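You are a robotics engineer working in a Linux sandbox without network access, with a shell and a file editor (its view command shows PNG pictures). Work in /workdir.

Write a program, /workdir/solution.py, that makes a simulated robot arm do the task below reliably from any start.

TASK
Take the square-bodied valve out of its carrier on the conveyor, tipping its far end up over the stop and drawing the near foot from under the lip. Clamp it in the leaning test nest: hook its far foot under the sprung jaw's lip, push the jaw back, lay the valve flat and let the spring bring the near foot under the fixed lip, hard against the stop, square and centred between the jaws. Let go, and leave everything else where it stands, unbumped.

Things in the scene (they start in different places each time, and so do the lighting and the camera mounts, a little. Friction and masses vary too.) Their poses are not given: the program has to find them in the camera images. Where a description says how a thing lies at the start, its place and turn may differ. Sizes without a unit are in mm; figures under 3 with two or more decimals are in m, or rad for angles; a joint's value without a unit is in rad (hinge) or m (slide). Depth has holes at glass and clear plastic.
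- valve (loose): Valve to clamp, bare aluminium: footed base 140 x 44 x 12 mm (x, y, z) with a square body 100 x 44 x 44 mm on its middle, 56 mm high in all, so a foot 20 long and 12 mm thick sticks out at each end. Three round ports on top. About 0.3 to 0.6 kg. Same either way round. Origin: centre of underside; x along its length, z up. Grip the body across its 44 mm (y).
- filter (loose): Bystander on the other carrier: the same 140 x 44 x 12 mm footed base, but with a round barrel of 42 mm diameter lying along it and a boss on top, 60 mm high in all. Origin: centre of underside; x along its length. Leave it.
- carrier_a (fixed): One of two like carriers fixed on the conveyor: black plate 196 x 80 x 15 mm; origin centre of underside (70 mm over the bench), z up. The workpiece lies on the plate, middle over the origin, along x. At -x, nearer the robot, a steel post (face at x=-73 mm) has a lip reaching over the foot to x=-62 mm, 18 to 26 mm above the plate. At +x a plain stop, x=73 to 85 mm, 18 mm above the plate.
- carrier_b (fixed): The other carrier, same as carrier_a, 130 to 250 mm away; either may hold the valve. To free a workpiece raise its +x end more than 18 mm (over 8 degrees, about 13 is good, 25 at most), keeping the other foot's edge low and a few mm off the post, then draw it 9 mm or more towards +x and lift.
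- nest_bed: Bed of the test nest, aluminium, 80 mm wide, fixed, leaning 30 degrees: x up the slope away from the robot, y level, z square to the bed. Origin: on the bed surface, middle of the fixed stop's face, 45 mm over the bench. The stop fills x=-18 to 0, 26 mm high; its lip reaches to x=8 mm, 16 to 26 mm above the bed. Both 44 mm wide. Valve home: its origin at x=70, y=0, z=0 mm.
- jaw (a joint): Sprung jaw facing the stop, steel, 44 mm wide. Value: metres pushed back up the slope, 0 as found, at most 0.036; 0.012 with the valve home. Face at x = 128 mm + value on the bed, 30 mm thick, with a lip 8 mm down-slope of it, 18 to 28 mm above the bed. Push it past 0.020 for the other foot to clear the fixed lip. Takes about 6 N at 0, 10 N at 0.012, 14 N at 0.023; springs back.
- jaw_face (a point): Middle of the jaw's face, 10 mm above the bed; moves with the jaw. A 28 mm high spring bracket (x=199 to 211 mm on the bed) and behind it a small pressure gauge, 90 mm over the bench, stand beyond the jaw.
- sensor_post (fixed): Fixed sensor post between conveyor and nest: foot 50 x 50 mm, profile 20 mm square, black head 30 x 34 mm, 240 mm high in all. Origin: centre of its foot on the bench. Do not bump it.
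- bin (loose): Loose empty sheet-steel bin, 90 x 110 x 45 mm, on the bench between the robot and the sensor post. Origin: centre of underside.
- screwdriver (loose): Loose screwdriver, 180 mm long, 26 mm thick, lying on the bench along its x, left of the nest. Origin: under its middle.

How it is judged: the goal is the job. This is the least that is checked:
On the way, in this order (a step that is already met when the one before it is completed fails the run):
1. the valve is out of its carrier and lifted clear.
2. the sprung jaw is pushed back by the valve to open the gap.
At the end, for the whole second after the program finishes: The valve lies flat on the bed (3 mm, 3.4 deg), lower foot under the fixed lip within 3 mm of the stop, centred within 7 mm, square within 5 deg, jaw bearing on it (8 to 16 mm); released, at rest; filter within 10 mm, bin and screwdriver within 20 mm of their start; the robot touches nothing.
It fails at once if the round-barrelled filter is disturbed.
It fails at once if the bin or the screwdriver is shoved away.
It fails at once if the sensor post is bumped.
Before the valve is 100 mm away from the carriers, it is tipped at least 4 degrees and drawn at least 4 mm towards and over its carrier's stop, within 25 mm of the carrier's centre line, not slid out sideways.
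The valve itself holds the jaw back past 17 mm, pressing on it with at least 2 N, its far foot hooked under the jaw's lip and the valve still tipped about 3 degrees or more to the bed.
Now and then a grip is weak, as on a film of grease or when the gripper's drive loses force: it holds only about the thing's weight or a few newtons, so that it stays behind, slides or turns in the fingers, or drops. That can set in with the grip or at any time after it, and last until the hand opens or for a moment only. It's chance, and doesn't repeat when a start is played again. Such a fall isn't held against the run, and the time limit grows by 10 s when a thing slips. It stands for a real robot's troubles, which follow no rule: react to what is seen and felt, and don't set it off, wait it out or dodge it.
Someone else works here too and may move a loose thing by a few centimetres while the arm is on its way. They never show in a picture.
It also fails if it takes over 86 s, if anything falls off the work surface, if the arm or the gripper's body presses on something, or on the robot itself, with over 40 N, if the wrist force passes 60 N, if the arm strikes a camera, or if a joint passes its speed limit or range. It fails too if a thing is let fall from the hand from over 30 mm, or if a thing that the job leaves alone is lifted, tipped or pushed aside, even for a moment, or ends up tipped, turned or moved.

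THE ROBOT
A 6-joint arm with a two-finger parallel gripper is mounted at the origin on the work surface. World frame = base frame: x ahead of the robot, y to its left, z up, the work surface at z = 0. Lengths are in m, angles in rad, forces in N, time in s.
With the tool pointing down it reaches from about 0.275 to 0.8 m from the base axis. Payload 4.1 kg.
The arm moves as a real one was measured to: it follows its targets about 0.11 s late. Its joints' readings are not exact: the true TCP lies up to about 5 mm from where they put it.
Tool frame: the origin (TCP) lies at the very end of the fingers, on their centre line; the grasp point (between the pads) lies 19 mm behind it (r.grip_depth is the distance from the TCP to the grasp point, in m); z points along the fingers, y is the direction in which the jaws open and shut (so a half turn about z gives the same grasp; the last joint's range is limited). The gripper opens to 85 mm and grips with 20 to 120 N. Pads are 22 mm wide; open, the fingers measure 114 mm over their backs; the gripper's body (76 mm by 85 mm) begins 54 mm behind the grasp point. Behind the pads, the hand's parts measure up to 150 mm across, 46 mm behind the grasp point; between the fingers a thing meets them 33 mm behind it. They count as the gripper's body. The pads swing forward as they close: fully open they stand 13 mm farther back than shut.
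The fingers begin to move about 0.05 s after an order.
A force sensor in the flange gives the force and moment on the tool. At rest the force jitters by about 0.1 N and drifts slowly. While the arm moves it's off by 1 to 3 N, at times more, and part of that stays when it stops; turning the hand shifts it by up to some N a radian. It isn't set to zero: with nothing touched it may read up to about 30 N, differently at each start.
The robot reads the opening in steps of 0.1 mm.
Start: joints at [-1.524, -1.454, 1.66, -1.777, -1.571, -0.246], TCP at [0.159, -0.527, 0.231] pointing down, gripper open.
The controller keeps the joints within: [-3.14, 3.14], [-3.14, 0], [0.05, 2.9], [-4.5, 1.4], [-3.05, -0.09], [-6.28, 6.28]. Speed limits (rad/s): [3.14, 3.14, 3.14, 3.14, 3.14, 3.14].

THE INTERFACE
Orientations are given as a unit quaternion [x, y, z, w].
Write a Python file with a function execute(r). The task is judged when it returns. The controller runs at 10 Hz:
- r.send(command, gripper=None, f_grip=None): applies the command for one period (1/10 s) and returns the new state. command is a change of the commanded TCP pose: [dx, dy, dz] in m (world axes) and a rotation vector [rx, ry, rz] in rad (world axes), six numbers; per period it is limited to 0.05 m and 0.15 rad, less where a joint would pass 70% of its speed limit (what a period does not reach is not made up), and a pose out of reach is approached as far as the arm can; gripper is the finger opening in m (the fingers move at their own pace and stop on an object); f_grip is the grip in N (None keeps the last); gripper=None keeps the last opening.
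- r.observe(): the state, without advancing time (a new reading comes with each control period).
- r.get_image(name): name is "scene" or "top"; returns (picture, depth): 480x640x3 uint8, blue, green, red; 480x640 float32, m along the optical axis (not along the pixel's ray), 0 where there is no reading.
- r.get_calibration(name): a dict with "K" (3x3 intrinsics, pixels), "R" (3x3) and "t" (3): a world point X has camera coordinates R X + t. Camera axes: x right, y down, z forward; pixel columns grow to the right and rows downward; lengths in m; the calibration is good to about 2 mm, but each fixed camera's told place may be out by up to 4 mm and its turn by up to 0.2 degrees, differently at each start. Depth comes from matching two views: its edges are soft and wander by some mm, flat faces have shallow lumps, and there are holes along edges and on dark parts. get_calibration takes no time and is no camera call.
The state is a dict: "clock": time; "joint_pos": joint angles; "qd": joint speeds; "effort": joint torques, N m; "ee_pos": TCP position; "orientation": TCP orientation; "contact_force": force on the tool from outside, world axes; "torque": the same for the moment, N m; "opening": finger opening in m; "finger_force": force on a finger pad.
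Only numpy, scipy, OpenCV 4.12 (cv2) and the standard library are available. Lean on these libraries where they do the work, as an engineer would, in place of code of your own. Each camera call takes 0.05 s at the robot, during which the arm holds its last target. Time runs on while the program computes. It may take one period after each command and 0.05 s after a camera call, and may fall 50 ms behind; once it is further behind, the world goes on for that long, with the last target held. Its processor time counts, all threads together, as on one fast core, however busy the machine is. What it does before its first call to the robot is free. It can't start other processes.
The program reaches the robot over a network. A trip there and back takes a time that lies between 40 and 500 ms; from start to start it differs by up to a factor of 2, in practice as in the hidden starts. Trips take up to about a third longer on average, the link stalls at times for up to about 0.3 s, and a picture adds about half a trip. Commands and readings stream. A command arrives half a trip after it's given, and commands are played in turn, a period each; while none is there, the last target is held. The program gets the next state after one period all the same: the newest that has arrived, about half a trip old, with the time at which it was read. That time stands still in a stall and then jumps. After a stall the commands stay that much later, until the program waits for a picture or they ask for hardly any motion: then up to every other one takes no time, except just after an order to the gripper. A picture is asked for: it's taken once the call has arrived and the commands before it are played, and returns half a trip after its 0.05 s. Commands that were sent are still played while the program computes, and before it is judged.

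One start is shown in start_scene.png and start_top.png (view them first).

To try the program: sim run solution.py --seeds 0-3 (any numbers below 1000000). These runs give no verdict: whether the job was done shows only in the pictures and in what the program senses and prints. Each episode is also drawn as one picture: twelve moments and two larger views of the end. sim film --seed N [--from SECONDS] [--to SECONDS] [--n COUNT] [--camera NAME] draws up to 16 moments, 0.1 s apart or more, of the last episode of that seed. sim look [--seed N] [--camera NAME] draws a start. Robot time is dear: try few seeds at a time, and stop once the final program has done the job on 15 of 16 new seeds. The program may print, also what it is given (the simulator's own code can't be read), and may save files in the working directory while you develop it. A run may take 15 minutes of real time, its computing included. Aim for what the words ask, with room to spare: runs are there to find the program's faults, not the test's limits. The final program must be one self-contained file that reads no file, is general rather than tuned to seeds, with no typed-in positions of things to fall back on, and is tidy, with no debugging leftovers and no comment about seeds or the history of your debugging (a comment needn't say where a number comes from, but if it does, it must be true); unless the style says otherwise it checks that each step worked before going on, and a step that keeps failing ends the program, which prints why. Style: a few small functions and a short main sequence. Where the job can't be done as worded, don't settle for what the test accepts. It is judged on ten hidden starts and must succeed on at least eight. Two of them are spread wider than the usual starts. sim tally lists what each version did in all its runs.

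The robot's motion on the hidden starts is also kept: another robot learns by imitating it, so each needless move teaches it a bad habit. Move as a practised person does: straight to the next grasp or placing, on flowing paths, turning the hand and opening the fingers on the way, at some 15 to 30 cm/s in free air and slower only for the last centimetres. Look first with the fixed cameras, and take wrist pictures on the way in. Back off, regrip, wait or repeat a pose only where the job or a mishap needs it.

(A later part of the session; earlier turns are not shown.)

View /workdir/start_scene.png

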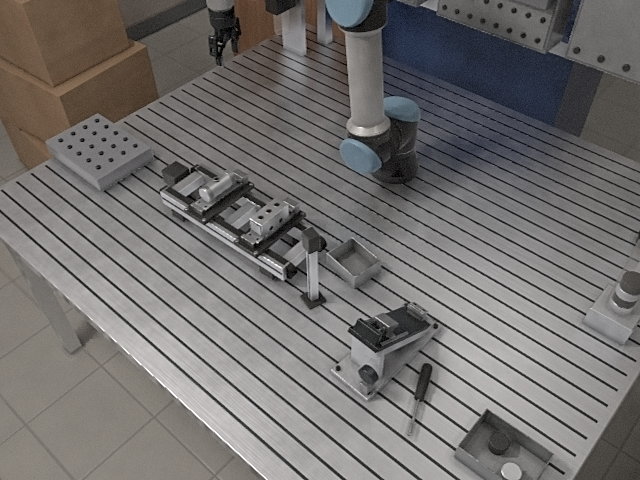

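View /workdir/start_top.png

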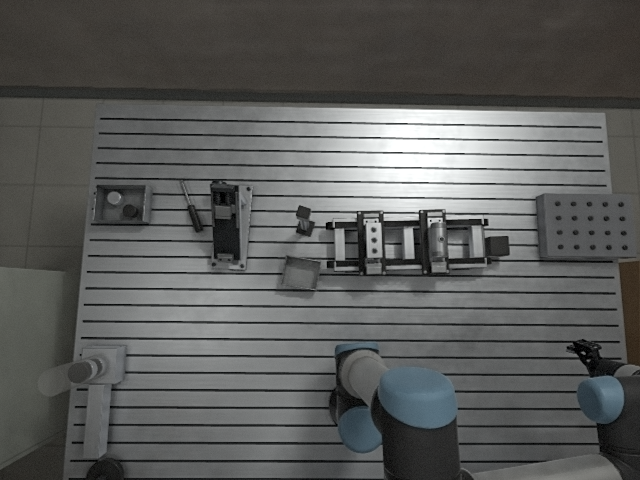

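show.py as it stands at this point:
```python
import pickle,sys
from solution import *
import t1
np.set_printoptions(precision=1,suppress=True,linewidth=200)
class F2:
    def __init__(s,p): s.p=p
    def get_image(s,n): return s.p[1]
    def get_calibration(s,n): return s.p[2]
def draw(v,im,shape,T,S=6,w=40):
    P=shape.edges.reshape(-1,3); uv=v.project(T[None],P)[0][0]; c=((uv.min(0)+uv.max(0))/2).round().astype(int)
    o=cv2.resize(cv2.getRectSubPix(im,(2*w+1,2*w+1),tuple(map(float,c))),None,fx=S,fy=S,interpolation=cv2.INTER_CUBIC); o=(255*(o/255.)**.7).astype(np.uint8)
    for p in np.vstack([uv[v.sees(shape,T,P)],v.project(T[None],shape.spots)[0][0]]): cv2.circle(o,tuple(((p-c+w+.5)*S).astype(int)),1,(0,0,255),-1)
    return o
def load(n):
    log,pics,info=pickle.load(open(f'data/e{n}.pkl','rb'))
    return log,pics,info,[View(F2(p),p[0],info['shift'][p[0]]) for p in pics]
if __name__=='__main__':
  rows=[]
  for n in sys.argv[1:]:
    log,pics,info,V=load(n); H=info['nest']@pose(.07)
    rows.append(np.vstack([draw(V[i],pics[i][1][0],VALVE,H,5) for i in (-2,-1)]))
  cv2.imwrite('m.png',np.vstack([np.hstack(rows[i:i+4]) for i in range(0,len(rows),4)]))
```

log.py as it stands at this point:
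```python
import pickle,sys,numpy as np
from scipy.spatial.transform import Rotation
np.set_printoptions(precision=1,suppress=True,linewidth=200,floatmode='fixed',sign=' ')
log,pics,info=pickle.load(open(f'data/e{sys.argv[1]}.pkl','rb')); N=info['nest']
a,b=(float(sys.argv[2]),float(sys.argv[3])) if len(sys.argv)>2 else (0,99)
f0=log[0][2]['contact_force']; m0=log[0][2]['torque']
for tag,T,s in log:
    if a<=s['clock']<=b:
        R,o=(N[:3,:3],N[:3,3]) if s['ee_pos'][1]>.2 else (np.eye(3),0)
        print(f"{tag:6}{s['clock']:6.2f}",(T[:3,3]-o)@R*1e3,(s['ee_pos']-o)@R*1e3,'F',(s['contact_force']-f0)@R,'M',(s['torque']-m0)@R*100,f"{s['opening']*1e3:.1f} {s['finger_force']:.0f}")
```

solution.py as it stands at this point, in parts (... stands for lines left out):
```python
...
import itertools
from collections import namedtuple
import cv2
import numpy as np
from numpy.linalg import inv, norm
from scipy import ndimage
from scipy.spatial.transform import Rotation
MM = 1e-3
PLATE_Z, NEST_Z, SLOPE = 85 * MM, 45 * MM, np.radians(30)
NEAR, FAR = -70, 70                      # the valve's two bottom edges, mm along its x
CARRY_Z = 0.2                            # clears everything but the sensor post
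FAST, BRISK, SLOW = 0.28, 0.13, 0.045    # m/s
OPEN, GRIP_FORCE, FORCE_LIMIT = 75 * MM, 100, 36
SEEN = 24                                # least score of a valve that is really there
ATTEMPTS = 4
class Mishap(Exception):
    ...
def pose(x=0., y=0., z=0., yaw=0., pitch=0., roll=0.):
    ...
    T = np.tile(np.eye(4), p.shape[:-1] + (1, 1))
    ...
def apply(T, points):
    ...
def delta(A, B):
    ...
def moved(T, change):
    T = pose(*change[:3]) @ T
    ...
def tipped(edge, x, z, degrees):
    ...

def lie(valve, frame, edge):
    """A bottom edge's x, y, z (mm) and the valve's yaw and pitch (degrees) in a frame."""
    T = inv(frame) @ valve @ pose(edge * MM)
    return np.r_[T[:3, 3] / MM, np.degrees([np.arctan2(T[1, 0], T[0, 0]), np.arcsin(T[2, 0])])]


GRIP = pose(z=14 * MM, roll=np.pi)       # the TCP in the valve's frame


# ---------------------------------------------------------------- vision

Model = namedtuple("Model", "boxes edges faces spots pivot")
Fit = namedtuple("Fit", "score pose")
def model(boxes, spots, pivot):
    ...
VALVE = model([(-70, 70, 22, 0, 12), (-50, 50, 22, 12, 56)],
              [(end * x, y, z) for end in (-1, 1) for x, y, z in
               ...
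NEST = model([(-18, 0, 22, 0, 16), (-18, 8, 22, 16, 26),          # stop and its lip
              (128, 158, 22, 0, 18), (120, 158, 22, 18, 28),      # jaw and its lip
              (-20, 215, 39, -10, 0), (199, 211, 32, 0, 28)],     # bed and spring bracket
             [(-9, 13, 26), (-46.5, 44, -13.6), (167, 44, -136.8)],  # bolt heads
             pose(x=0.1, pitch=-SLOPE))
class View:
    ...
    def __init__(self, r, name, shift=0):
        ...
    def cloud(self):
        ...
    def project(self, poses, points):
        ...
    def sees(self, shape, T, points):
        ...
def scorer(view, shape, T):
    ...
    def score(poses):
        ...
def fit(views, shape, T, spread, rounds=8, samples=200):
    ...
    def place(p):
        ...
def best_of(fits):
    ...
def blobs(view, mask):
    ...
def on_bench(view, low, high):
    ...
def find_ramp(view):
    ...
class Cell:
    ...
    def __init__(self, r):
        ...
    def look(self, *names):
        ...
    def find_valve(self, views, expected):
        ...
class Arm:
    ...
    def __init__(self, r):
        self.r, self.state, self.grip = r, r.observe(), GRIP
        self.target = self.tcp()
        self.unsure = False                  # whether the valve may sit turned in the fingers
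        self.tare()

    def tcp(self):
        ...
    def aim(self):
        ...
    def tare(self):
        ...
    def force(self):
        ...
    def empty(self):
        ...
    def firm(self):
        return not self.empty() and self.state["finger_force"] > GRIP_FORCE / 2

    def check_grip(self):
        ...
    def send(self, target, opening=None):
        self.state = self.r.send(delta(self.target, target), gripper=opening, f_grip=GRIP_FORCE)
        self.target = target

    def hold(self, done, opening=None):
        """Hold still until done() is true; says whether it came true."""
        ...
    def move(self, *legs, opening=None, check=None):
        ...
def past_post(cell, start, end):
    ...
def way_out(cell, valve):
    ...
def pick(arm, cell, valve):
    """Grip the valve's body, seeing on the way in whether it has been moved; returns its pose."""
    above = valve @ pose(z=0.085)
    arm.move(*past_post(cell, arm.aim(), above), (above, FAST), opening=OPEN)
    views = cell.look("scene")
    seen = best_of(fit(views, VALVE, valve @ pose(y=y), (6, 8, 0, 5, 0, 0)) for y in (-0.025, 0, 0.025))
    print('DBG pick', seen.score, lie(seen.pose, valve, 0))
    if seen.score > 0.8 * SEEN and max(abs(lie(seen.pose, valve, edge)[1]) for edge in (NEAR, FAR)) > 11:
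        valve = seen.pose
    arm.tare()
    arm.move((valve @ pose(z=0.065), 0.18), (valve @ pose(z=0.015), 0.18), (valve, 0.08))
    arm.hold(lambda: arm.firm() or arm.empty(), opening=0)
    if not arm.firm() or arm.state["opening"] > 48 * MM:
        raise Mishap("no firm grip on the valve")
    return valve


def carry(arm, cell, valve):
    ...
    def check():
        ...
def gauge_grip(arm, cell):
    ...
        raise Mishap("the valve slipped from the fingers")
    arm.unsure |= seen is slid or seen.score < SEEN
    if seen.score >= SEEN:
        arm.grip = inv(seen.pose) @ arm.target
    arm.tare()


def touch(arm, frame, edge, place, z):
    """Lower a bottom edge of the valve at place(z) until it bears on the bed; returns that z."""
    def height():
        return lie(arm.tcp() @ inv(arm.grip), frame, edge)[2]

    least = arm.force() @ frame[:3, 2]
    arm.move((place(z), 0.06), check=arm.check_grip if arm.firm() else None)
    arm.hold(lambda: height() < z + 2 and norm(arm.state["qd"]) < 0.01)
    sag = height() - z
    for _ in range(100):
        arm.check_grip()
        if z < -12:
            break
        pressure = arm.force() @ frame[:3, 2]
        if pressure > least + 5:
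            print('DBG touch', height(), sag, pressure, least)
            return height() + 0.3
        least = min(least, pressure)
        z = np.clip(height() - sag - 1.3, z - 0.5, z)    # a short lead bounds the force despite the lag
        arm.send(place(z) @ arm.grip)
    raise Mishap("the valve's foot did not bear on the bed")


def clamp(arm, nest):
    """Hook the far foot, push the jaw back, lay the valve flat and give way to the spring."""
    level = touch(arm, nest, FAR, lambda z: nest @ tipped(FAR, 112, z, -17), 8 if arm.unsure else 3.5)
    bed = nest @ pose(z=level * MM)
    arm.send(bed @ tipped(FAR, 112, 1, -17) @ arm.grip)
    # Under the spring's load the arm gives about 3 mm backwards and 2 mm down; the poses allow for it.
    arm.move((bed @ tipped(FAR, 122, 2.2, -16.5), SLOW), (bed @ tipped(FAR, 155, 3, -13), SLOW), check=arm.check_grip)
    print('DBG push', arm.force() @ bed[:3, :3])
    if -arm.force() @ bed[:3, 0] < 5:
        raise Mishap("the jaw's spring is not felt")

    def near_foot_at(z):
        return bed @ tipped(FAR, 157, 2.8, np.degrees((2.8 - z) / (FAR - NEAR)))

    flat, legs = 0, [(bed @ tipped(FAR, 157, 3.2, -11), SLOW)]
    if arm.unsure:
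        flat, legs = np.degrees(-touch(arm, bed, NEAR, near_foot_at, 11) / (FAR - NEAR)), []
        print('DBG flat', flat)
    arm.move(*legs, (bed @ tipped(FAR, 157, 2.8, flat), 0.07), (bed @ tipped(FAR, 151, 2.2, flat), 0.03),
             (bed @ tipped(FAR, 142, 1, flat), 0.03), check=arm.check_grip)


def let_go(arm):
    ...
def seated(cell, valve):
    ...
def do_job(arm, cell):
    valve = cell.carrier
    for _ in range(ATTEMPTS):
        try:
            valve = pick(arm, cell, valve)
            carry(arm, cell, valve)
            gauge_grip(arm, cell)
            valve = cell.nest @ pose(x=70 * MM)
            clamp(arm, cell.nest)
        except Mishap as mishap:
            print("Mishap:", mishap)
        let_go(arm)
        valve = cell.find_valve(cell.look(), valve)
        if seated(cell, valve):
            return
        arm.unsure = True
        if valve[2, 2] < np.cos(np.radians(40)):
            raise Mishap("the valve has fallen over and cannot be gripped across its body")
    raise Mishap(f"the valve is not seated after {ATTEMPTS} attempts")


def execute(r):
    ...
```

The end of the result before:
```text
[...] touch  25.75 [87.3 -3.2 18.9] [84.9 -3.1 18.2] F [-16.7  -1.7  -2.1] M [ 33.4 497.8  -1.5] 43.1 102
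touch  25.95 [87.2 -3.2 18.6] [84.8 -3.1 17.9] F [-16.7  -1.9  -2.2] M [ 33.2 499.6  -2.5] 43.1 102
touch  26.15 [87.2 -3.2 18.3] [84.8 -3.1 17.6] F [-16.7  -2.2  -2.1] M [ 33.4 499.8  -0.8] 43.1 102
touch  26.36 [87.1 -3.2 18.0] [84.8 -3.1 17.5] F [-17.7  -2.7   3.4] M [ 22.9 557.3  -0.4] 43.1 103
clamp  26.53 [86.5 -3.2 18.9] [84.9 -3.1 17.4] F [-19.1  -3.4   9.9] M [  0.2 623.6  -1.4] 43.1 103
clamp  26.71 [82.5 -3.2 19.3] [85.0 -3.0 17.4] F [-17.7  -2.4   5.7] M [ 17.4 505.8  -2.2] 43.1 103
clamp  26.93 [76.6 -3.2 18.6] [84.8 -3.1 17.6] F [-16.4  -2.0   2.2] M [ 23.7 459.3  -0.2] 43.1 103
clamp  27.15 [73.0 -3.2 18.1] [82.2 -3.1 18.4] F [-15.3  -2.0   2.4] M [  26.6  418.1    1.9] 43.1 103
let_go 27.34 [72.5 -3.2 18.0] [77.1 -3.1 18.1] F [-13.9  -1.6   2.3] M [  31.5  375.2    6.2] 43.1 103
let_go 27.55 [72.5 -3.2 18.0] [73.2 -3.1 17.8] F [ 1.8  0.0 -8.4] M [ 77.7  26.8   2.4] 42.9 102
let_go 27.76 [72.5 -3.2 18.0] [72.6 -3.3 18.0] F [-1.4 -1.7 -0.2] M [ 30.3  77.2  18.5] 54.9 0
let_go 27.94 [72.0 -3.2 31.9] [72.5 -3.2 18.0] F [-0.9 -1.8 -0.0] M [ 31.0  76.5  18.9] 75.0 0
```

```bash
cd /workdir; python3 - <<'E'
s=open('solution.py').read()
def rep(a,b):
    global s
    assert s.count(a)==1,a
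    s=s.replace(a,b)
rep("pose(z=14 * MM, roll","pose(z=20 * MM, roll")
rep("SEEN = 24 ","SEEN = 20 ")
rep("0.8 * SEEN","SEEN")
rep('''        return not self.empty() and self.state["finger_force"] > GRIP_FORCE / 2
''','''        """A failing drive takes most of the finger force away, a greasy grip only a few newtons."""
        return not self.empty() and self.state["finger_force"] > max(0.9 * GRIP_FORCE, self.squeeze - 2.5)
''')
rep('''        self.target = target
''','''        self.target = target
        peak = min(max(self.squeeze, self.state["finger_force"]), GRIP_FORCE + 2)
        self.squeeze = peak if opening is None else 0
''')
rep("        self.unsure = False ","        self.squeeze = 0                     # finger force that the present grip has reached\n        self.unsure = False ")
a=s.index("def touch("); b=s.index("def clamp")
s=s[:a]+'''def touch(arm, frame, edge, place, z, lead):
    """Lower a bottom edge of the valve, at place(z), until it bears on the bed; returns that z.

    The commands run at most lead mm ahead of the late readings, which bounds the force.
    """
    free, least = z, arm.force() @ frame[:3, 2] + 2
    arm.move((place(z), 0.06), check=arm.check_grip if arm.firm() else None)
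    for _ in range(100):
        height = lie(arm.tcp() @ inv(arm.grip), frame, edge)[2]
        pressure = arm.force() @ frame[:3, 2]
        if height < z + lead + 1:
            least = min(least, pressure)
            if pressure < least + 2:
                free = height
            elif pressure > least + 7 and arm.firm():
                print('DBG touch', height, free, pressure, least)
                return height + 0.35
        if height < max(free - 1.5, -12) or (z < 1 and not arm.firm()):
            print('DBG yield', height, free, pressure, least)
            break
        z = np.clip(height - lead, z - 0.6, z)
        arm.send(place(z) @ arm.grip)
    raise Mishap("the valve does not bear firmly on the bed")


'''+s[b:]
rep("8 if arm.unsure else 3.5)","6 if arm.unsure else 3.5, 0.9)")
rep("near_foot_at, 11)","near_foot_at, 10, 1.8)")
rep('''            raise Mishap("the valve has fallen over and cannot be gripped across its body")
''','''            raise Mishap("the valve has fallen over and cannot be gripped across its body")
        if norm(valve[:2, 3] - cell.post[:2]) < 0.11:
            raise Mishap("the valve has fallen too near the sensor post to be gripped")
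''')
rep("above = valve @ pose(z=0.085)","above = valve @ pose(z=0.08)")
open('solution.py','w').write(s)
E
cat >> wrap.py <<'E'
        ff = [(tag, s['clock'], s['finger_force']) for tag, T, s in r.log if tag in ('carry', 'touch', 'clamp')]
        print('ff', np.percentile([f[2] for f in ff], [0, 50, 100]), 'dips', [(t[:2], round(c, 1), round(f)) for t, c, f in ff if f < 99.5][:4])
E
cat > go.sh <<'E'
cat solution.py wrap.py > dev.py; sim run dev.py --seeds $1 | grep -v -e drawn -e 'printed:' -e survey -e 'DBG push' | sed -E 's/([0-9]\.[0-9]{2})[0-9]+/\1/g; s/\(forces smoothed.*limit\)//'
E
sh go.sh 13-14; sh go.sh 24-29
```

```text
seed 13: ran (43.36 s, 1.96 s of it while the program computed)
  peaks : {'wrist_N': 25.73, 'joint_speed': 0.25}
    DBG pick 29.66 [-0.63 -3.25  0.    2.44  0.  ]
    DBG gauge 40.66 [-2.57  0.33 -0.62  0.   -0.  ] 38.76 [-3.09 -0.77 -0.19  0.   -1.44]
    DBG touch -0.20 0.17 7.16 -0.38
    DBG find 28.08
    DBG search 8 28.08 [[ 0.85 -0.2  -0.49  0.48]
     [ 0.19  0.98 -0.07  0.39]
     [ 0.49 -0.03  0.87  0.08]
     [ 0.    0.    0.    1.  ]]
    DBG seated 65.81 -1.17 -0.74 1.52 -0.51
    DBG pick 19.26 [ 0.88  0.04  0.   -2.6   0.  ]
    DBG gauge 40.54 [5.76 0.78 0.25 0.   0.  ] 40.95 [ 5.78  0.8   0.54  0.   -0.31]
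    DBG touch -1.63 -1.07 7.81 -0.16
    DBG touch -0.64 0.16 12.19 2.74
    DBG flat 0.11
    DBG find 27.98
    DBG search 8 27.98 [[ 0.86 -0.21 -0.47  0.48]
     [ 0.19  0.98 -0.1   0.39]
     [ 0.48 -0.    0.88  0.08]
     [ 0.    0.    0.    1.  ]]
    DBG seated 67.99 0.20 0.15 1.45 -1.35
    The valve is clamped in the nest.
    grip ['pick@5.3:102N/43', 'let_go@18.0:0N/60', 'pick@23.3:101N/43', 'let_go@39.3:1N/44']
    saved 423_18301
    ff [100.37 101.48 103.37] dips []
seed 14: ran (22.77 s, 0.71 s of it while the program computed)
  peaks : {'wrist_N': 17.94, 'joint_speed': 0.32}
    DBG pick 22.66 [ 0.04  1.28  0.   -1.38  0.  ]
    DBG gauge 38.25 [-2.73  3.71 -1.27  0.    0.  ] 39.35 [-3.32  3.83  1.98  0.   -2.68]
    DBG touch -0.90 -0.45 7.81 -0.68
    DBG find 33.32
    DBG seated 67.30 -0.82 0.39 0.37 1.59
    The valve is clamped in the nest.
    grip ['pick@6.1:102N/43', 'let_go@19.1:0N/56']
    saved 422_18288
    ff [100.95 101.63 103.09] dips []
2 run
seed 24: ran (36.87 s, 1.04 s of it while the program computed)
  peaks : {'wrist_N': 22.31, 'joint_speed': 0.34}
    DBG pick 28.21 [-1.45 -4.88  0.    2.57  0.  ]
    DBG gauge 39.76 [-2.84  2.77  0.43 -0.   -0.  ] 34.69 [-2.92  2.64  1.99  0.   -1.51]
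    DBG yield -1.11 0.68 5.29 -0.19
    Mishap: the valve does not bear firmly on the bed
    DBG find 32.21
    DBG seated 82.01 -2.14 6.97 -0.95 -4.60
    DBG pick 20.35 [-0.5  -0.28  0.   -1.07 -0.  ]
    DBG gauge 9.77 [-10.4   -2.04  -5.42   0.    -0.  ] 25.30 [-40.32   1.27   5.29   0.    -9.37]
    DBG touch -0.89 -0.44 11.69 -0.01
    DBG touch -3.18 -1.22 -0.61 -7.62
    DBG flat 1.16
    DBG find 46.11
    DBG seated 68.35 -1.17 -0.90 3.07 0.54
    The valve is clamped in the nest.
    grip ['pick@5.2:102N/43', 'let_go@14.7:0N/54', 'pick@19.1:100N/43', 'let_go@33.6:0N/51']
    saved 534_18329
    ff [100.28 101.66 103.2 ] dips []
seed 25: ran (21.02 s, 0.72 s of it while the program computed)
  peaks : {'wrist_N': 19.76, 'joint_speed': 0.32}
    DBG pick 24.46 [-1.53  0.88  0.   -2.31  0.  ]
    DBG gauge 39.82 [-1.86 -2.02 -0.76 -0.   -0.  ] 39.62 [-3.06 -1.2   2.76  0.   -4.24]
    DBG touch -1.69 -1.35 7.03 -0.36
    DBG find 33.83
    DBG seated 69.34 0.25 0.75 -0.04 -0.17
    The valve is clamped in the nest.
    grip ['pick@5.2:101N/43', 'let_go@17.6:0N/47']
    saved 316_18318
    ff [101.01 101.79 103.52] dips []
seed 26: stopped at 22.32 s: the force at the wrist passed 60 N (22.32 s, 0.75 s of it while the program computed)
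  peaks : {'wrist_N': 62.14, 'joint_speed': 0.3}
    DBG pick 32.58 [1.78 4.66 0.   0.91 0.  ]
    DBG gauge 46.85 [ 0.36  5.24 -1.2  -0.   -0.  ] 47.50 [-0.27  5.86  1.83 -0.   -1.73]
    DBG touch -0.46 -0.14 7.72 -0.60
    DBG find 48.36
    DBG seated 67.39 0.61 2.59 1.14 -3.72
    DBG pick 23.06 [-0.56  0.33 -0.   -0.12  0.  ]
    grip ['pick@5.2:102N/43', 'let_go@17.1:49N/44', 'pick@21.8:99N/43']
    saved 454_18321
    ff [ 98.56 101.66 103.72] dips [('ca', 21.9, 99), ('ca', 21.9, 99), ('ca', 22.1, 99), ('ca', 22.2, 99)]
seed 27: ran (20.82 s, 0.73 s of it while the program computed)
  peaks : {'wrist_N': 18.24, 'joint_speed': 0.3}
    DBG pick 25.92 [ 0.69  2.68  0.   -1.86  0.  ]
    DBG gauge 43.05 [-2.63 -2.   -3.31 -0.   -0.  ] 44.02 [-3.27 -1.88 -2.92 -0.   -0.88]
    DBG touch -2.33 -1.87 6.92 -0.19
    DBG find 38.72
    DBG seated 67.95 1.12 -1.39 0.21 -1.24
    The valve is clamped in the nest.
    grip ['pick@5.0:101N/43', 'let_go@17.5:0N/54']
    saved 394_18318
    ff [100.91 101.64 103.29] dips []
seed 28: ran (22.18 s, 0.72 s of it while the program computed)
  peaks : {'wrist_N': 19.15, 'joint_speed': 0.27}
    DBG pick 22.21 [0.74 2.59 0.   0.92 0.  ]
    DBG gauge 41.56 [-3.35  1.65 -1.89  0.   -0.  ] 42.29 [-4.05  1.3  -3.03  0.   -1.04]
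    DBG touch -1.64 -1.12 6.80 -0.58
    DBG find 42.19
    DBG seated 68.94 -0.94 0.26 -0.05 -0.52
    The valve is clamped in the nest.
    grip ['pick@5.5:102N/43', 'let_go@18.6:0N/54']
    saved 364_18333
    ff [101.38 101.79 103.55] dips []
seed 29: ran (23.19 s, 0.72 s of it while the program computed)
  peaks : {'wrist_N': 22.81, 'joint_speed': 0.19}
    DBG pick 32.06 [-2.    0.68  0.   -1.86  0.  ]
    DBG gauge 36.85 [-1.95  0.46 -1.02  0.   -0.  ] 36.97 [-2.04  0.45 -1.1   0.   -0.2 ]
    DBG touch -0.42 -0.06 8.90 -0.29
    DBG find 44.09
    DBG seated 68.97 0.97 1.27 -0.53 -1.19
    The valve is clamped in the nest.
    grip ['pick@6.5:102N/43', 'let_go@19.4:0N/51']
    saved 543_18335
    ff [101.6  101.88 103.72] dips []
6 run
```

```bash
cd /workdir; cat > s3.py <<'E'
from show import *
rows=[]
for n in sys.argv[1:]:
    log,pics,info,V=load(n)
    T=fit(V[5:7],VALVE,info['nest']@pose(.07),(8,6,5,4,5,2),rounds=12,samples=300).pose
    rows.append(np.vstack([draw(V[i],pics[i][1][0],VALVE,T,6) for i in (5,6)]))
cv2.imwrite('m.png',np.hstack(rows))
E
python3 s3.py 423_18301 454_18321 534_18329; python3 log.py 534_18329 12.6 14.7; python3 log.py 454_18321 15.8 17.4;python3 log.py 454_18321 21.3 23; echo;  python3 log.py 423_18301 23 26
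```

View /workdir/m.png

```text
touch  12.65 [53.5 -2.8 40.6] [53.1 -2.9 41.5] F [-1.5 -2.3 -2.9] M [-3.3 62.3 11.8] 42.9 102
touch  12.79 [53.5 -2.8 40.6] [53.1 -2.9 40.9] F [-1.1 -2.9 -3.4] M [-4.2 60.6 12.0] 42.9 102
touch  12.90 [53.5 -2.8 40.0] [53.0 -2.9 40.4] F [-1.6 -2.5 -3.3] M [-3.8 60.2 12.1] 42.9 102
touch  13.00 [53.5 -2.8 39.5] [53.0 -2.9 40.4] F [-1.4 -2.7 -3.6] M [-3.4 62.4 12.9] 42.9 102
touch  13.09 [53.5 -2.8 39.4] [53.0 -2.9 40.3] F [-1.3 -2.4 -3.5] M [-3.4 61.6 12.3] 42.9 102
touch  13.17 [53.5 -2.8 39.4] [53.1 -2.8 40.2] F [-1.4 -2.4 -3.5] M [-3.8 62.0 12.6] 42.9 102
touch  13.31 [53.5 -2.8 39.3] [53.1 -2.8 39.5] F [-1.6 -2.5 -3.2] M [-3.9 62.6 10.8] 42.9 102
touch  13.38 [53.5 -2.8 38.7] [53.1 -2.9 39.3] F [-1.4 -2.3 -3.3] M [-3.8 62.6 11.8] 42.9 102
touch  13.48 [53.5 -2.8 38.3] [53.0 -2.9 39.1] F [-1.3 -2.5 -3.2] M [-3.5 62.4 10.8] 42.9 102
touch  13.54 [53.5 -2.8 38.2] [53.1 -2.9 39.1] F [-1.4 -2.4 -3.2] M [-4.1 63.4 11.1] 42.9 102
touch  13.70 [53.5 -2.8 38.1] [53.0 -2.9 38.8] F [-2.7 -3.1 -0.3] M [-19.6 105.0  13.5] 42.9 102
touch  13.78 [53.5 -2.8 37.8] [53.0 -2.8 38.5] F [-3.7 -3.2  2.1] M [-27.7 141.0  13.4] 42.9 102
touch  13.90 [53.5 -2.8 37.5] [52.9 -2.8 38.2] F [-3.7 -2.9  2.2] M [-21.8 145.5  11.9] 42.9 102
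touch  13.97 [53.5 -2.8 37.2] [52.9 -2.8 38.1] F [-4.1 -2.9  2.2] M [-19.7 150.8  11.9] 42.9 102
touch  14.10 [53.5 -2.8 37.1] [52.9 -2.7 37.9] F [-3.7 -2.6  2.6] M [-18.0 147.8  10.7] 42.9 102
touch  14.18 [53.5 -2.8 36.9] [52.9 -2.7 37.7] F [-3.8 -2.7  2.7] M [-15.1 158.1   9.5] 42.9 102
touch  14.31 [53.5 -2.8 36.7] [52.9 -2.7 37.3] F [-3.6 -2.1  1.9] M [-11.6 150.2  11.1] 42.9 102
let_go 14.39 [53.5 -2.8 36.7] [52.9 -2.7 37.1] F [-3.5 -2.1  1.8] M [-11.2 147.9  11.2] 42.9 102
let_go 14.47 [53.5 -2.8 36.7] [52.9 -2.7 37.0] F [-3.9 -2.2  1.7] M [-11.1 151.3   9.6] 42.9 102
let_go 14.57 [53.5 -2.8 36.7] [52.9 -2.7 36.8] F [-3.6 -1.9  1.6] M [ -6.2 140.5   8.5] 42.9 102
let_go 14.70 [53.5 -2.8 36.7] [53.4 -2.8 36.7] F [ 0.8 -2.0 -0.3] M [-5.1 37.8 11.1] 53.7 0
clamp  15.83 [88.6 -5.2 28.9] [88.8 -5.1 36.6] F [-17.1   0.1   0.6] M [   9.0  522.6    3.9] 42.9 102
clamp  15.94 [87.7 -5.2 26.7] [88.5 -5.1 34.7] F [-17.1   0.5  -0.1] M [   9.4  527.6    0.8] 42.9 102
clamp  16.02 [86.2 -5.2 25.0] [88.0 -5.1 33.2] F [-15.1   1.0  -1.8] M [   9.5  509.7    1.8] 42.9 102
clamp  16.15 [84.1 -5.2 23.9] [86.9 -5.1 30.2] F [-15.5  -0.0  -1.4] M [   9.4  516.0    3.2] 42.9 102
clamp  16.25 [81.4 -5.2 23.3] [86.0 -5.1 27.9] F [-15.3  -0.4  -1.7] M [  12.8  518.8    1.7] 42.9 102
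clamp  16.34 [78.4 -5.2 23.0] [85.1 -5.1 25.9] F [-14.5   0.4  -2.7] M [  15.5  518.5    1.7] 42.9 102
clamp  16.40 [75.5 -5.2 22.6] [84.3 -5.1 24.8] F [-14.1   0.1  -3.4] M [  17.2  513.5    1.6] 42.9 102
clamp  16.54 [73.3 -5.2 22.3] [81.7 -5.1 22.9] F [-14.6   0.2  -2.9] M [  17.7  499.6    0.7] 42.9 102
clamp  16.64 [72.0 -5.2 22.1] [79.3 -5.1 22.2] F [-13.1   0.8  -2.3] M [ 20.7 471.2  -0.4] 42.9 102
clamp  16.73 [71.6 -5.2 22.1] [77.2 -5.1 22.0] F [-13.4   0.8  -2.2] M [ 19.6 447.5  -1.6] 42.9 102
let_go 16.84 [71.6 -5.2 22.1] [74.2 -5.1 21.7] F [-12.1   0.4  -0.8] M [ 17.6 408.7  -3.5] 42.9 102
let_go 16.92 [71.6 -5.2 22.1] [72.5 -5.1 21.6] F [-11.6   0.5   0.4] M [ 16.3 390.5  -1.3] 42.9 102
let_go 17.02 [71.6 -5.2 22.1] [70.9 -5.1 21.5] F [-10.1   0.1   1.8] M [ 13.2 371.5  -0.2] 42.9 102
let_go 17.12 [71.6 -5.2 22.1] [70.2 -5.1 21.4] F [-9.1 -0.2 -0.1] M [ 13.2 375.7  -1.6] 43.6 49
let_go 17.23 [71.6 -5.2 22.1] [71.6 -5.2 22.0] F [ 1.1  0.1 -0.1] M [ 18.7  71.9   4.8] 58.6 0
let_go 17.34 [71.6 -5.2 25.9] [71.6 -5.2 22.0] F [ 0.6 -0.0 -0.0] M [ 18.5  72.1   6.1] 73.7 0
pick   21.38 [68.7 -0.0 22.5] [68.6 -0.1 23.3] F [ 0.9  0.6  0.2] M [ 13.0  65.6   7.2] 75.0 0
pick   21.46 [68.7 -0.0 22.5] [68.6 -0.0 22.6] F [ 1.0  0.6 -0.0] M [ 11.9  65.2   8.1] 69.3 0
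pick   21.56 [68.7 -0.0 22.5] [68.7 -0.0 22.5] F [ 0.7  0.7  0.5] M [ 11.6  65.2   8.2] 54.8 0
pick   21.62 [68.7 -0.0 22.5] [68.7 -1.0 22.5] F [ -1.7 -14.0   7.5] M [-326.9  153.2   13.5] 44.7 16
pick   21.76 [68.7 -0.0 22.5] [68.7 -1.0 22.7] F [ -7.6 -10.5  15.2] M [-246.4  273.4  -43.5] 42.9 99
carry  21.87 [ 69.6   0.0  22.6] [68.6 -1.0 22.7] F [ -7.6 -10.4  15.3] M [-244.1  273.9  -43.2] 42.9 99
carry  21.95 [ 71.8   0.1  22.9] [68.6 -1.0 22.7] F [ -7.6 -10.5  15.0] M [-242.4  273.3  -43.8] 42.9 99
carry  22.06 [ 75.4   0.3  23.3] [68.7 -1.0 22.7] F [ -7.4 -10.4  15.4] M [-244.1  273.1  -45.0] 42.9 99
carry  22.18 [ 79.9   0.6  23.7] [68.7 -1.0 22.7] F [-13.0 -11.2  21.1] M [-262.6  409.4  -42.0] 42.9 99

pick   23.07 [66.0 -0.8 19.2] [66.0 -0.9 19.2] F [ 0.1 -3.2 -1.0] M [ -3.1  83.6 -19.6] 46.0 0
pick   23.07 [66.0 -0.8 19.2] [66.0 -0.9 19.2] F [ 0.1 -3.2 -1.0] M [ -3.1  83.6 -19.6] 46.0 0
pick   23.31 [66.0 -0.8 19.2] [66.1 -0.9 19.3] F [ 0.4 -3.5 -1.0] M [  1.5  80.1 -65.1] 43.1 101
carry  23.39 [66.9 -0.8 19.3] [66.0 -0.9 19.2] F [ 0.6 -3.4 -1.3] M [  1.6  79.1 -64.1] 43.1 101
carry  23.48 [69.1 -0.8 19.6] [66.0 -0.9 19.3] F [ 0.5 -3.3 -1.3] M [  0.2  79.2 -65.3] 43.1 101
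carry  23.61 [72.7 -0.8 19.9] [66.1 -0.9 19.3] F [ 0.2 -3.4 -1.3] M [  1.1  80.0 -66.1] 43.1 101
carry  23.71 [77.2 -0.7 20.4] [66.1 -0.9 19.3] F [-1.2 -4.0  0.1] M [ -6.9 124.6 -69.3] 43.1 101
carry  23.71 [81.4 -0.7 20.9] [66.1 -0.9 19.3] F [-1.2 -4.0  0.1] M [ -6.9 124.6 -69.3] 43.1 101
carry  23.91 [84.6 -0.6 21.6] [67.2 -0.9 19.0] F [-17.6  -6.9   6.9] M [-97.8 457.2 -63.4] 43.1 101
carry  23.99 [86.5 -0.6 22.7] [69.6 -0.9 19.2] F [-15.3  -6.2   2.9] M [-85.3 424.9 -60.7] 43.1 101
carry  24.12 [87.4 -0.6 24.0] [71.4 -0.9 19.3] F [-17.2  -6.7   2.9] M [-98.3 458.9 -64.9] 43.1 101
carry  24.22 [87.9 -0.6 25.3] [74.5 -0.9 19.5] F [-16.9  -6.5   1.4] M [-101.6  466.8  -65.9] 43.1 101
carry  24.32 [88.5 -0.6 26.7] [78.3 -0.9 19.8] F [-16.8  -7.0   1.0] M [-105.6  501.3  -66.6] 43.1 101
carry  24.42 [89.1 -0.6 28.1] [81.3 -0.9 20.4] F [-18.6  -7.6   1.2] M [-111.4  534.0  -66.8] 43.1 101
carry  24.52 [89.7 -0.5 29.4] [83.5 -0.9 21.5] F [-19.2  -7.4   1.8] M [-118.8  550.9  -66.9] 43.1 101
carry  24.62 [90.3 -0.5 30.8] [84.6 -0.9 22.8] F [-19.7  -7.8   2.1] M [-133.4  555.5  -67.7] 43.1 101
carry  24.69 [90.9 -0.5 32.2] [85.1 -0.9 23.7] F [-19.8  -8.4   2.7] M [-142.2  555.7  -66.7] 43.1 101
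carry  24.82 [91.5 -0.5 33.5] [85.9 -0.8 25.5] F [-20.4  -8.4   5.5] M [-149.6  565.7  -64.1] 43.1 102
carry  24.91 [92.0 -0.5 34.9] [86.4 -0.8 26.8] F [-20.9  -8.2   6.4] M [-153.0  580.6  -62.1] 43.1 102
carry  25.00 [91.7 -0.5 36.0] [87.0 -0.8 28.1] F [-20.9  -7.6   7.7] M [-158.1  596.4  -58.4] 43.1 102
carry  25.12 [89.8 -0.5 36.9] [87.6 -0.7 29.8] F [-21.3  -8.5   9.3] M [-167.0  620.6  -55.4] 43.1 102
carry  25.22 [86.3 -0.6 37.4] [88.2 -0.7 31.3] F [-22.5  -8.8  11.2] M [-172.5  635.4  -51.3] 43.1 102
carry  25.32 [81.8 -0.8 37.7] [88.8 -0.6 32.7] F [-21.6  -8.5  11.5] M [-172.1  636.1  -50.3] 43.1 102
carry  25.42 [77.3 -0.9 37.9] [89.4 -0.6 34.1] F [-20.1  -9.0  10.2] M [-163.2  592.4  -43.2] 43.1 102
carry  25.51 [72.8 -1.0 38.2] [89.6 -0.6 35.3] F [-15.1  -7.9   6.2] M [-117.6  459.8  -38.6] 43.1 101
carry  25.55 [68.3 -1.1 38.5] [89.2 -0.6 35.7] F [-14.9  -7.2   5.2] M [-105.2  455.2  -37.3] 43.1 101
carry  25.72 [63.8 -1.2 38.8] [84.9 -0.6 36.9] F [-13.4  -5.1   5.4] M [-69.1 421.2 -35.4] 43.1 101
carry  25.82 [59.3 -1.3 39.1] [80.8 -0.7 37.3] F [-11.3  -4.9   4.7] M [-38.8 383.1 -30.8] 43.1 101
carry  25.92 [54.9 -1.5 39.5] [76.5 -0.7 37.6] F [-10.7  -3.0   3.5] M [-15.0 345.8 -32.2] 43.1 101
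```

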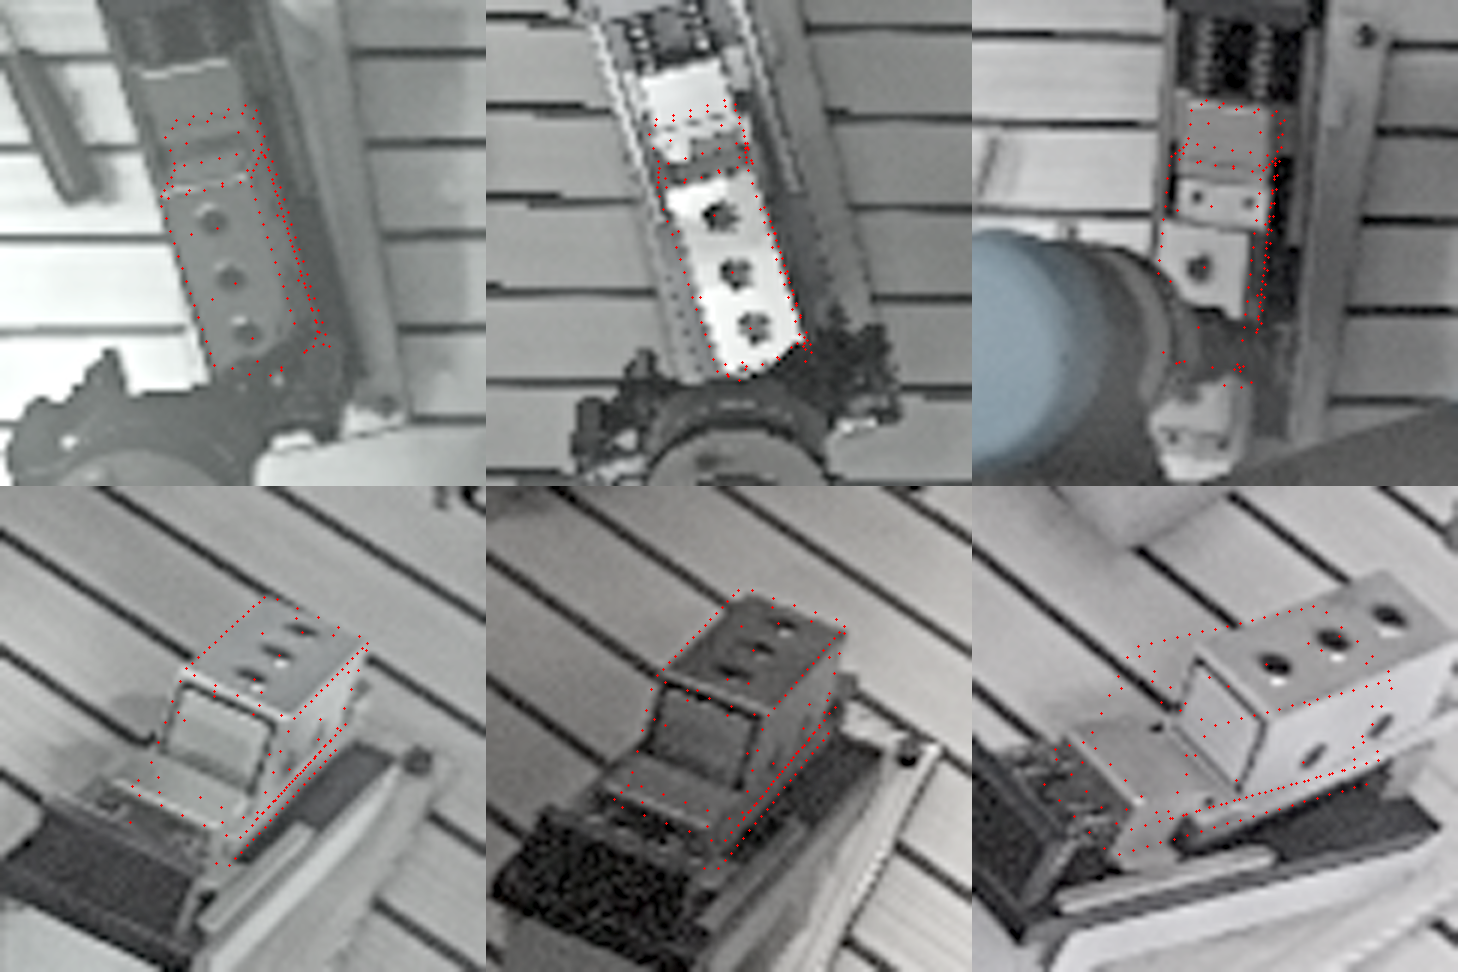

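```bash
cd /workdir; cat > ev2.py <<'E'
from show import *
import glob, os
from multiprocessing import Pool
def run(f):
    log,pics,info,V=load(f[6:-4]); N=info['nest']; out=[]
    for i in range(3,len(V)-1):
        if pics[i][0]!='top': continue
        t=pics[i][3]['clock']; prev=[l for l in log if l[2]['clock']<t][-1]
        if prev[0]!='let_go' or prev[1][1,3]<.15: continue
        W=V[i:i+2]
        h=fit(W,VALVE,N@pose(.07),(.7,4,.7,2,0,0))
        al=[fit(W,VALVE,N@tipped(FAR,x,0,p),(5,5,3,3,3,1),rounds=12) for x,p in ((148,-4),(148,-10),(125,-13),(100,-16),(75,-21))]
        b=best_of(al)
        c=fit(W,VALVE,N@tipped(FAR,148,0,-3),(.7,4,.7,2,1,0))
        out.append(f"{f[6:-4]} {i} home {h.score:.1f} {lie(h.pose,N,0)} blocked {c.score-h.score:5.1f} alt {b.score-h.score:5.1f} {lie(b.pose,N,FAR)}")
    return '\n'.join(out)
if __name__=='__main__':
    print('\n'.join(filter(None,Pool(4).map(run,sorted(glob.glob('data/e*_*.pkl'),key=os.path.getmtime)))))
E
export OMP_NUM_THREADS=1 OPENBLAS_NUM_THREADS=1; python3 ev2.py
```

```text
482_17646 5 home 41.3 [71.   0.2  0.4 -0.7  0. ] blocked  -6.6 alt  -0.3 [142.   -0.6   1.   -0.6  -0.2]
465_17646 5 home 41.9 [69.  -1.3  0.1  0.1  0. ] blocked  -5.5 alt  -0.2 [137.8  -2.2   0.9  -0.2   0.1]
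474_17647 5 home 43.5 [69.4 -0.1 -0.4  0.5  0. ] blocked -10.2 alt   0.9 [136.8  -0.4  -1.6  -0.8  -2.7]
366_17648 5 home 43.2 [70.2 -0.   0.8  1.  -0. ] blocked  -9.1 alt  -0.4 [140.4   1.6   0.9   1.   -1.1]
387_17760 5 home 36.6 [70.4  1.8  0.4  0.4 -0. ] blocked  -5.7 alt  -0.1 [142.    3.9   1.2   0.6  -0.5]
377_17760 5 home 44.1 [69.4 -0.2  1.   0.5  0. ] blocked  -6.6 alt  -1.2 [140.5   0.1   0.7   0.1  -1. ]
434_17761 5 home 43.8 [69.8 -0.2 -0.1  0.9  0. ] blocked -11.0 alt  -1.0 [140.1   1.2   0.5   0.9   0.4]
444_17761 5 home 35.2 [70.2 -0.3  0.6  1.6  0. ] blocked  -4.9 alt  -0.5 [139.8   1.5  -0.2   1.8  -1.6]
468_17778 5 home 46.7 [70.6 -0.3  0.2  0.9 -0. ] blocked  -8.5 alt  -0.3 [140.1   1.7  -0.2   1.3  -1.6]
473_17780 5 home 42.9 [69.4  0.9  0.5  2.8 -0. ] blocked  -8.9 alt  -1.0 [138.6   4.2  -0.1   2.6  -1.3]
427_17792 5 home 34.0 [71.2 -0.8  1.6 -0.5  0. ] blocked  11.2 alt  13.4 [147.8   1.2   3.9   1.   -3.4]
427_17792 10 home 46.0 [69.6 -0.5  0.2 -0.3 -0. ] blocked  -9.0 alt  -0.3 [138.9  -0.8   0.2  -0.1  -1. ]
453_17798 11 home 42.5 [69.3 -1.2  0.2  0.1  0. ] blocked -14.6 alt  -0.1 [137.9  -1.4  -0.4   0.3  -1.1]
444_17963 3 home -8.6 [71.  -6.3 -1.5 -3.1  0. ] blocked   3.2 alt   7.6 [148.5 -11.5  -1.1  -3.6  -9.9]
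377_18025 5 home 21.9 [69.6 -7.2  1.2 -5.5 -0. ] blocked   0.6 alt  23.0 [109.4  -0.1  -1.7   0.8 -14.5]
377_18025 10 home 42.8 [69.6 -1.6  0.6  0.7 -0. ] blocked  -8.3 alt  -0.6 [140.2  -1.7  -0.2  -0.1  -1.1]
451_18079 5 home 43.7 [69.7 -0.4 -0.3  0.  -0. ] blocked  -8.1 alt  -0.8 [137.4   0.2  -1.9   0.4  -1.8]
412_18081 5 home 38.1 [69.7 -1.1  0.3  1.4 -0. ] blocked  -5.5 alt  -0.7 [138.6   1.    0.1   1.9  -1.4]
343_18095 5 home 46.8 [69.9 -0.5  0.3  0.8 -0. ] blocked -12.8 alt  -0.3 [139.9   1.6   0.5   1.6  -1. ]
422_18097 5 home 30.0 [71.  -2.7  1.5  0.6  0. ] blocked  -0.5 alt   2.9 [146.1   0.8   5.6   1.7   0.1]
422_18097 10 home 34.1 [69.8 -1.  -0.3  0.4  0. ] blocked  -6.6 alt   0.5 [139.6   0.4  -0.9   1.1  -2.2]
460_18097 5 home 37.1 [69.8  0.7  0.2  0.9 -0. ] blocked  -2.7 alt   0.5 [143.6   5.    1.4   2.   -0.4]
478_18102 5 home 42.3 [71.   0.  -0.3  0.6 -0. ] blocked  -6.4 alt  -0.7 [143.4   1.3   2.2   1.1   0.8]
410_18113 5 home 49.3 [69.   0.8  0.5 -0.   0. ] blocked  -9.6 alt  -0.1 [137.1   1.1  -0.2   0.2  -1.6]
538_18114 5 home 23.9 [70.2  0.1  0.7  0.9 -0. ] blocked  -6.8 alt   0.6 [141.6   0.3   4.2  -1.   -0.2]
487_18118 5 home 41.6 [70.1 -1.   0.2  0.3  0. ] blocked  -4.7 alt  -0.5 [144.7   0.4   2.2   0.2  -0.3]
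480_18128 5 home 38.2 [69.5 -0.4  1.  -0.8 -0. ] blocked  -7.0 alt  -1.3 [139.8  -1.6   1.   -0.9  -0.7]
341_18139 5 home 20.6 [68.9 -0.6  0.4  3.3  0. ] blocked   5.8 alt  14.5 [115.9   0.5   1.8   0.8 -12.9]
341_18139 10 home 26.4 [68.9 -3.9 -0.4  5.   0. ] blocked  -1.0 alt   8.6 [117.3  -0.4   1.2   0.7 -13.6]
341_18139 15 home 35.2 [69.8 -0.5  0.7 -0.1  0. ] blocked  -7.8 alt   1.6 [138.2   0.    0.5   0.1  -1.4]
422_18288 5 home 31.3 [68.6 -1.   0.6  0.1  0. ] blocked  -5.5 alt   1.0 [139.4   0.9   1.    0.6  -2.5]
423_18301 5 home 27.3 [69.5 -0.1  0.   1.3  0. ] blocked  -8.2 alt  -0.5 [137.4   0.9  -1.2   1.8  -2.6]
423_18301 10 home 26.8 [69.3 -0.2 -0.2  1.4  0. ] blocked  -7.0 alt   0.2 [138.    2.2  -1.6   1.8  -2.4]
394_18318 5 home 37.6 [69.9  1.2 -1.4 -0.6  0. ] blocked  -9.0 alt  -0.8 [139.2   0.5  -2.5  -0.2  -1.4]
316_18318 5 home 33.8 [69.7 -0.2  0.6  0.3 -0. ] blocked  -7.6 alt  -0.8 [138.8   0.3  -1.8   0.   -1.9]
454_18321 5 home 47.4 [70.  -0.4  1.1  0.9 -0. ] blocked  -6.9 alt   0.2 [139.9   2.5  -0.8   1.7  -3.5]
534_18329 5 home 24.4 [68.6 -7.8 -0.2 -1.4  0. ] blocked   6.1 alt  24.6 [111.4   0.7  -0.3   1.7 -13.3]
534_18329 10 home 44.7 [68.9 -0.4  0.   1.7 -0. ] blocked -13.7 alt  -0.6 [138.5   2.9   0.1   2.5   0.1]
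364_18333 5 home 41.8 [69.6 -0.3  0.2  0.3  0. ] blocked -10.3 alt  -1.1 [139.1   0.5  -0.1   0.7  -1. ]
543_18335 5 home 43.5 [69.8  0.9  0.4 -0.7  0. ] blocked  -8.5 alt  -0.4 [139.2   0.3  -0.   -0.5  -1.2]
```

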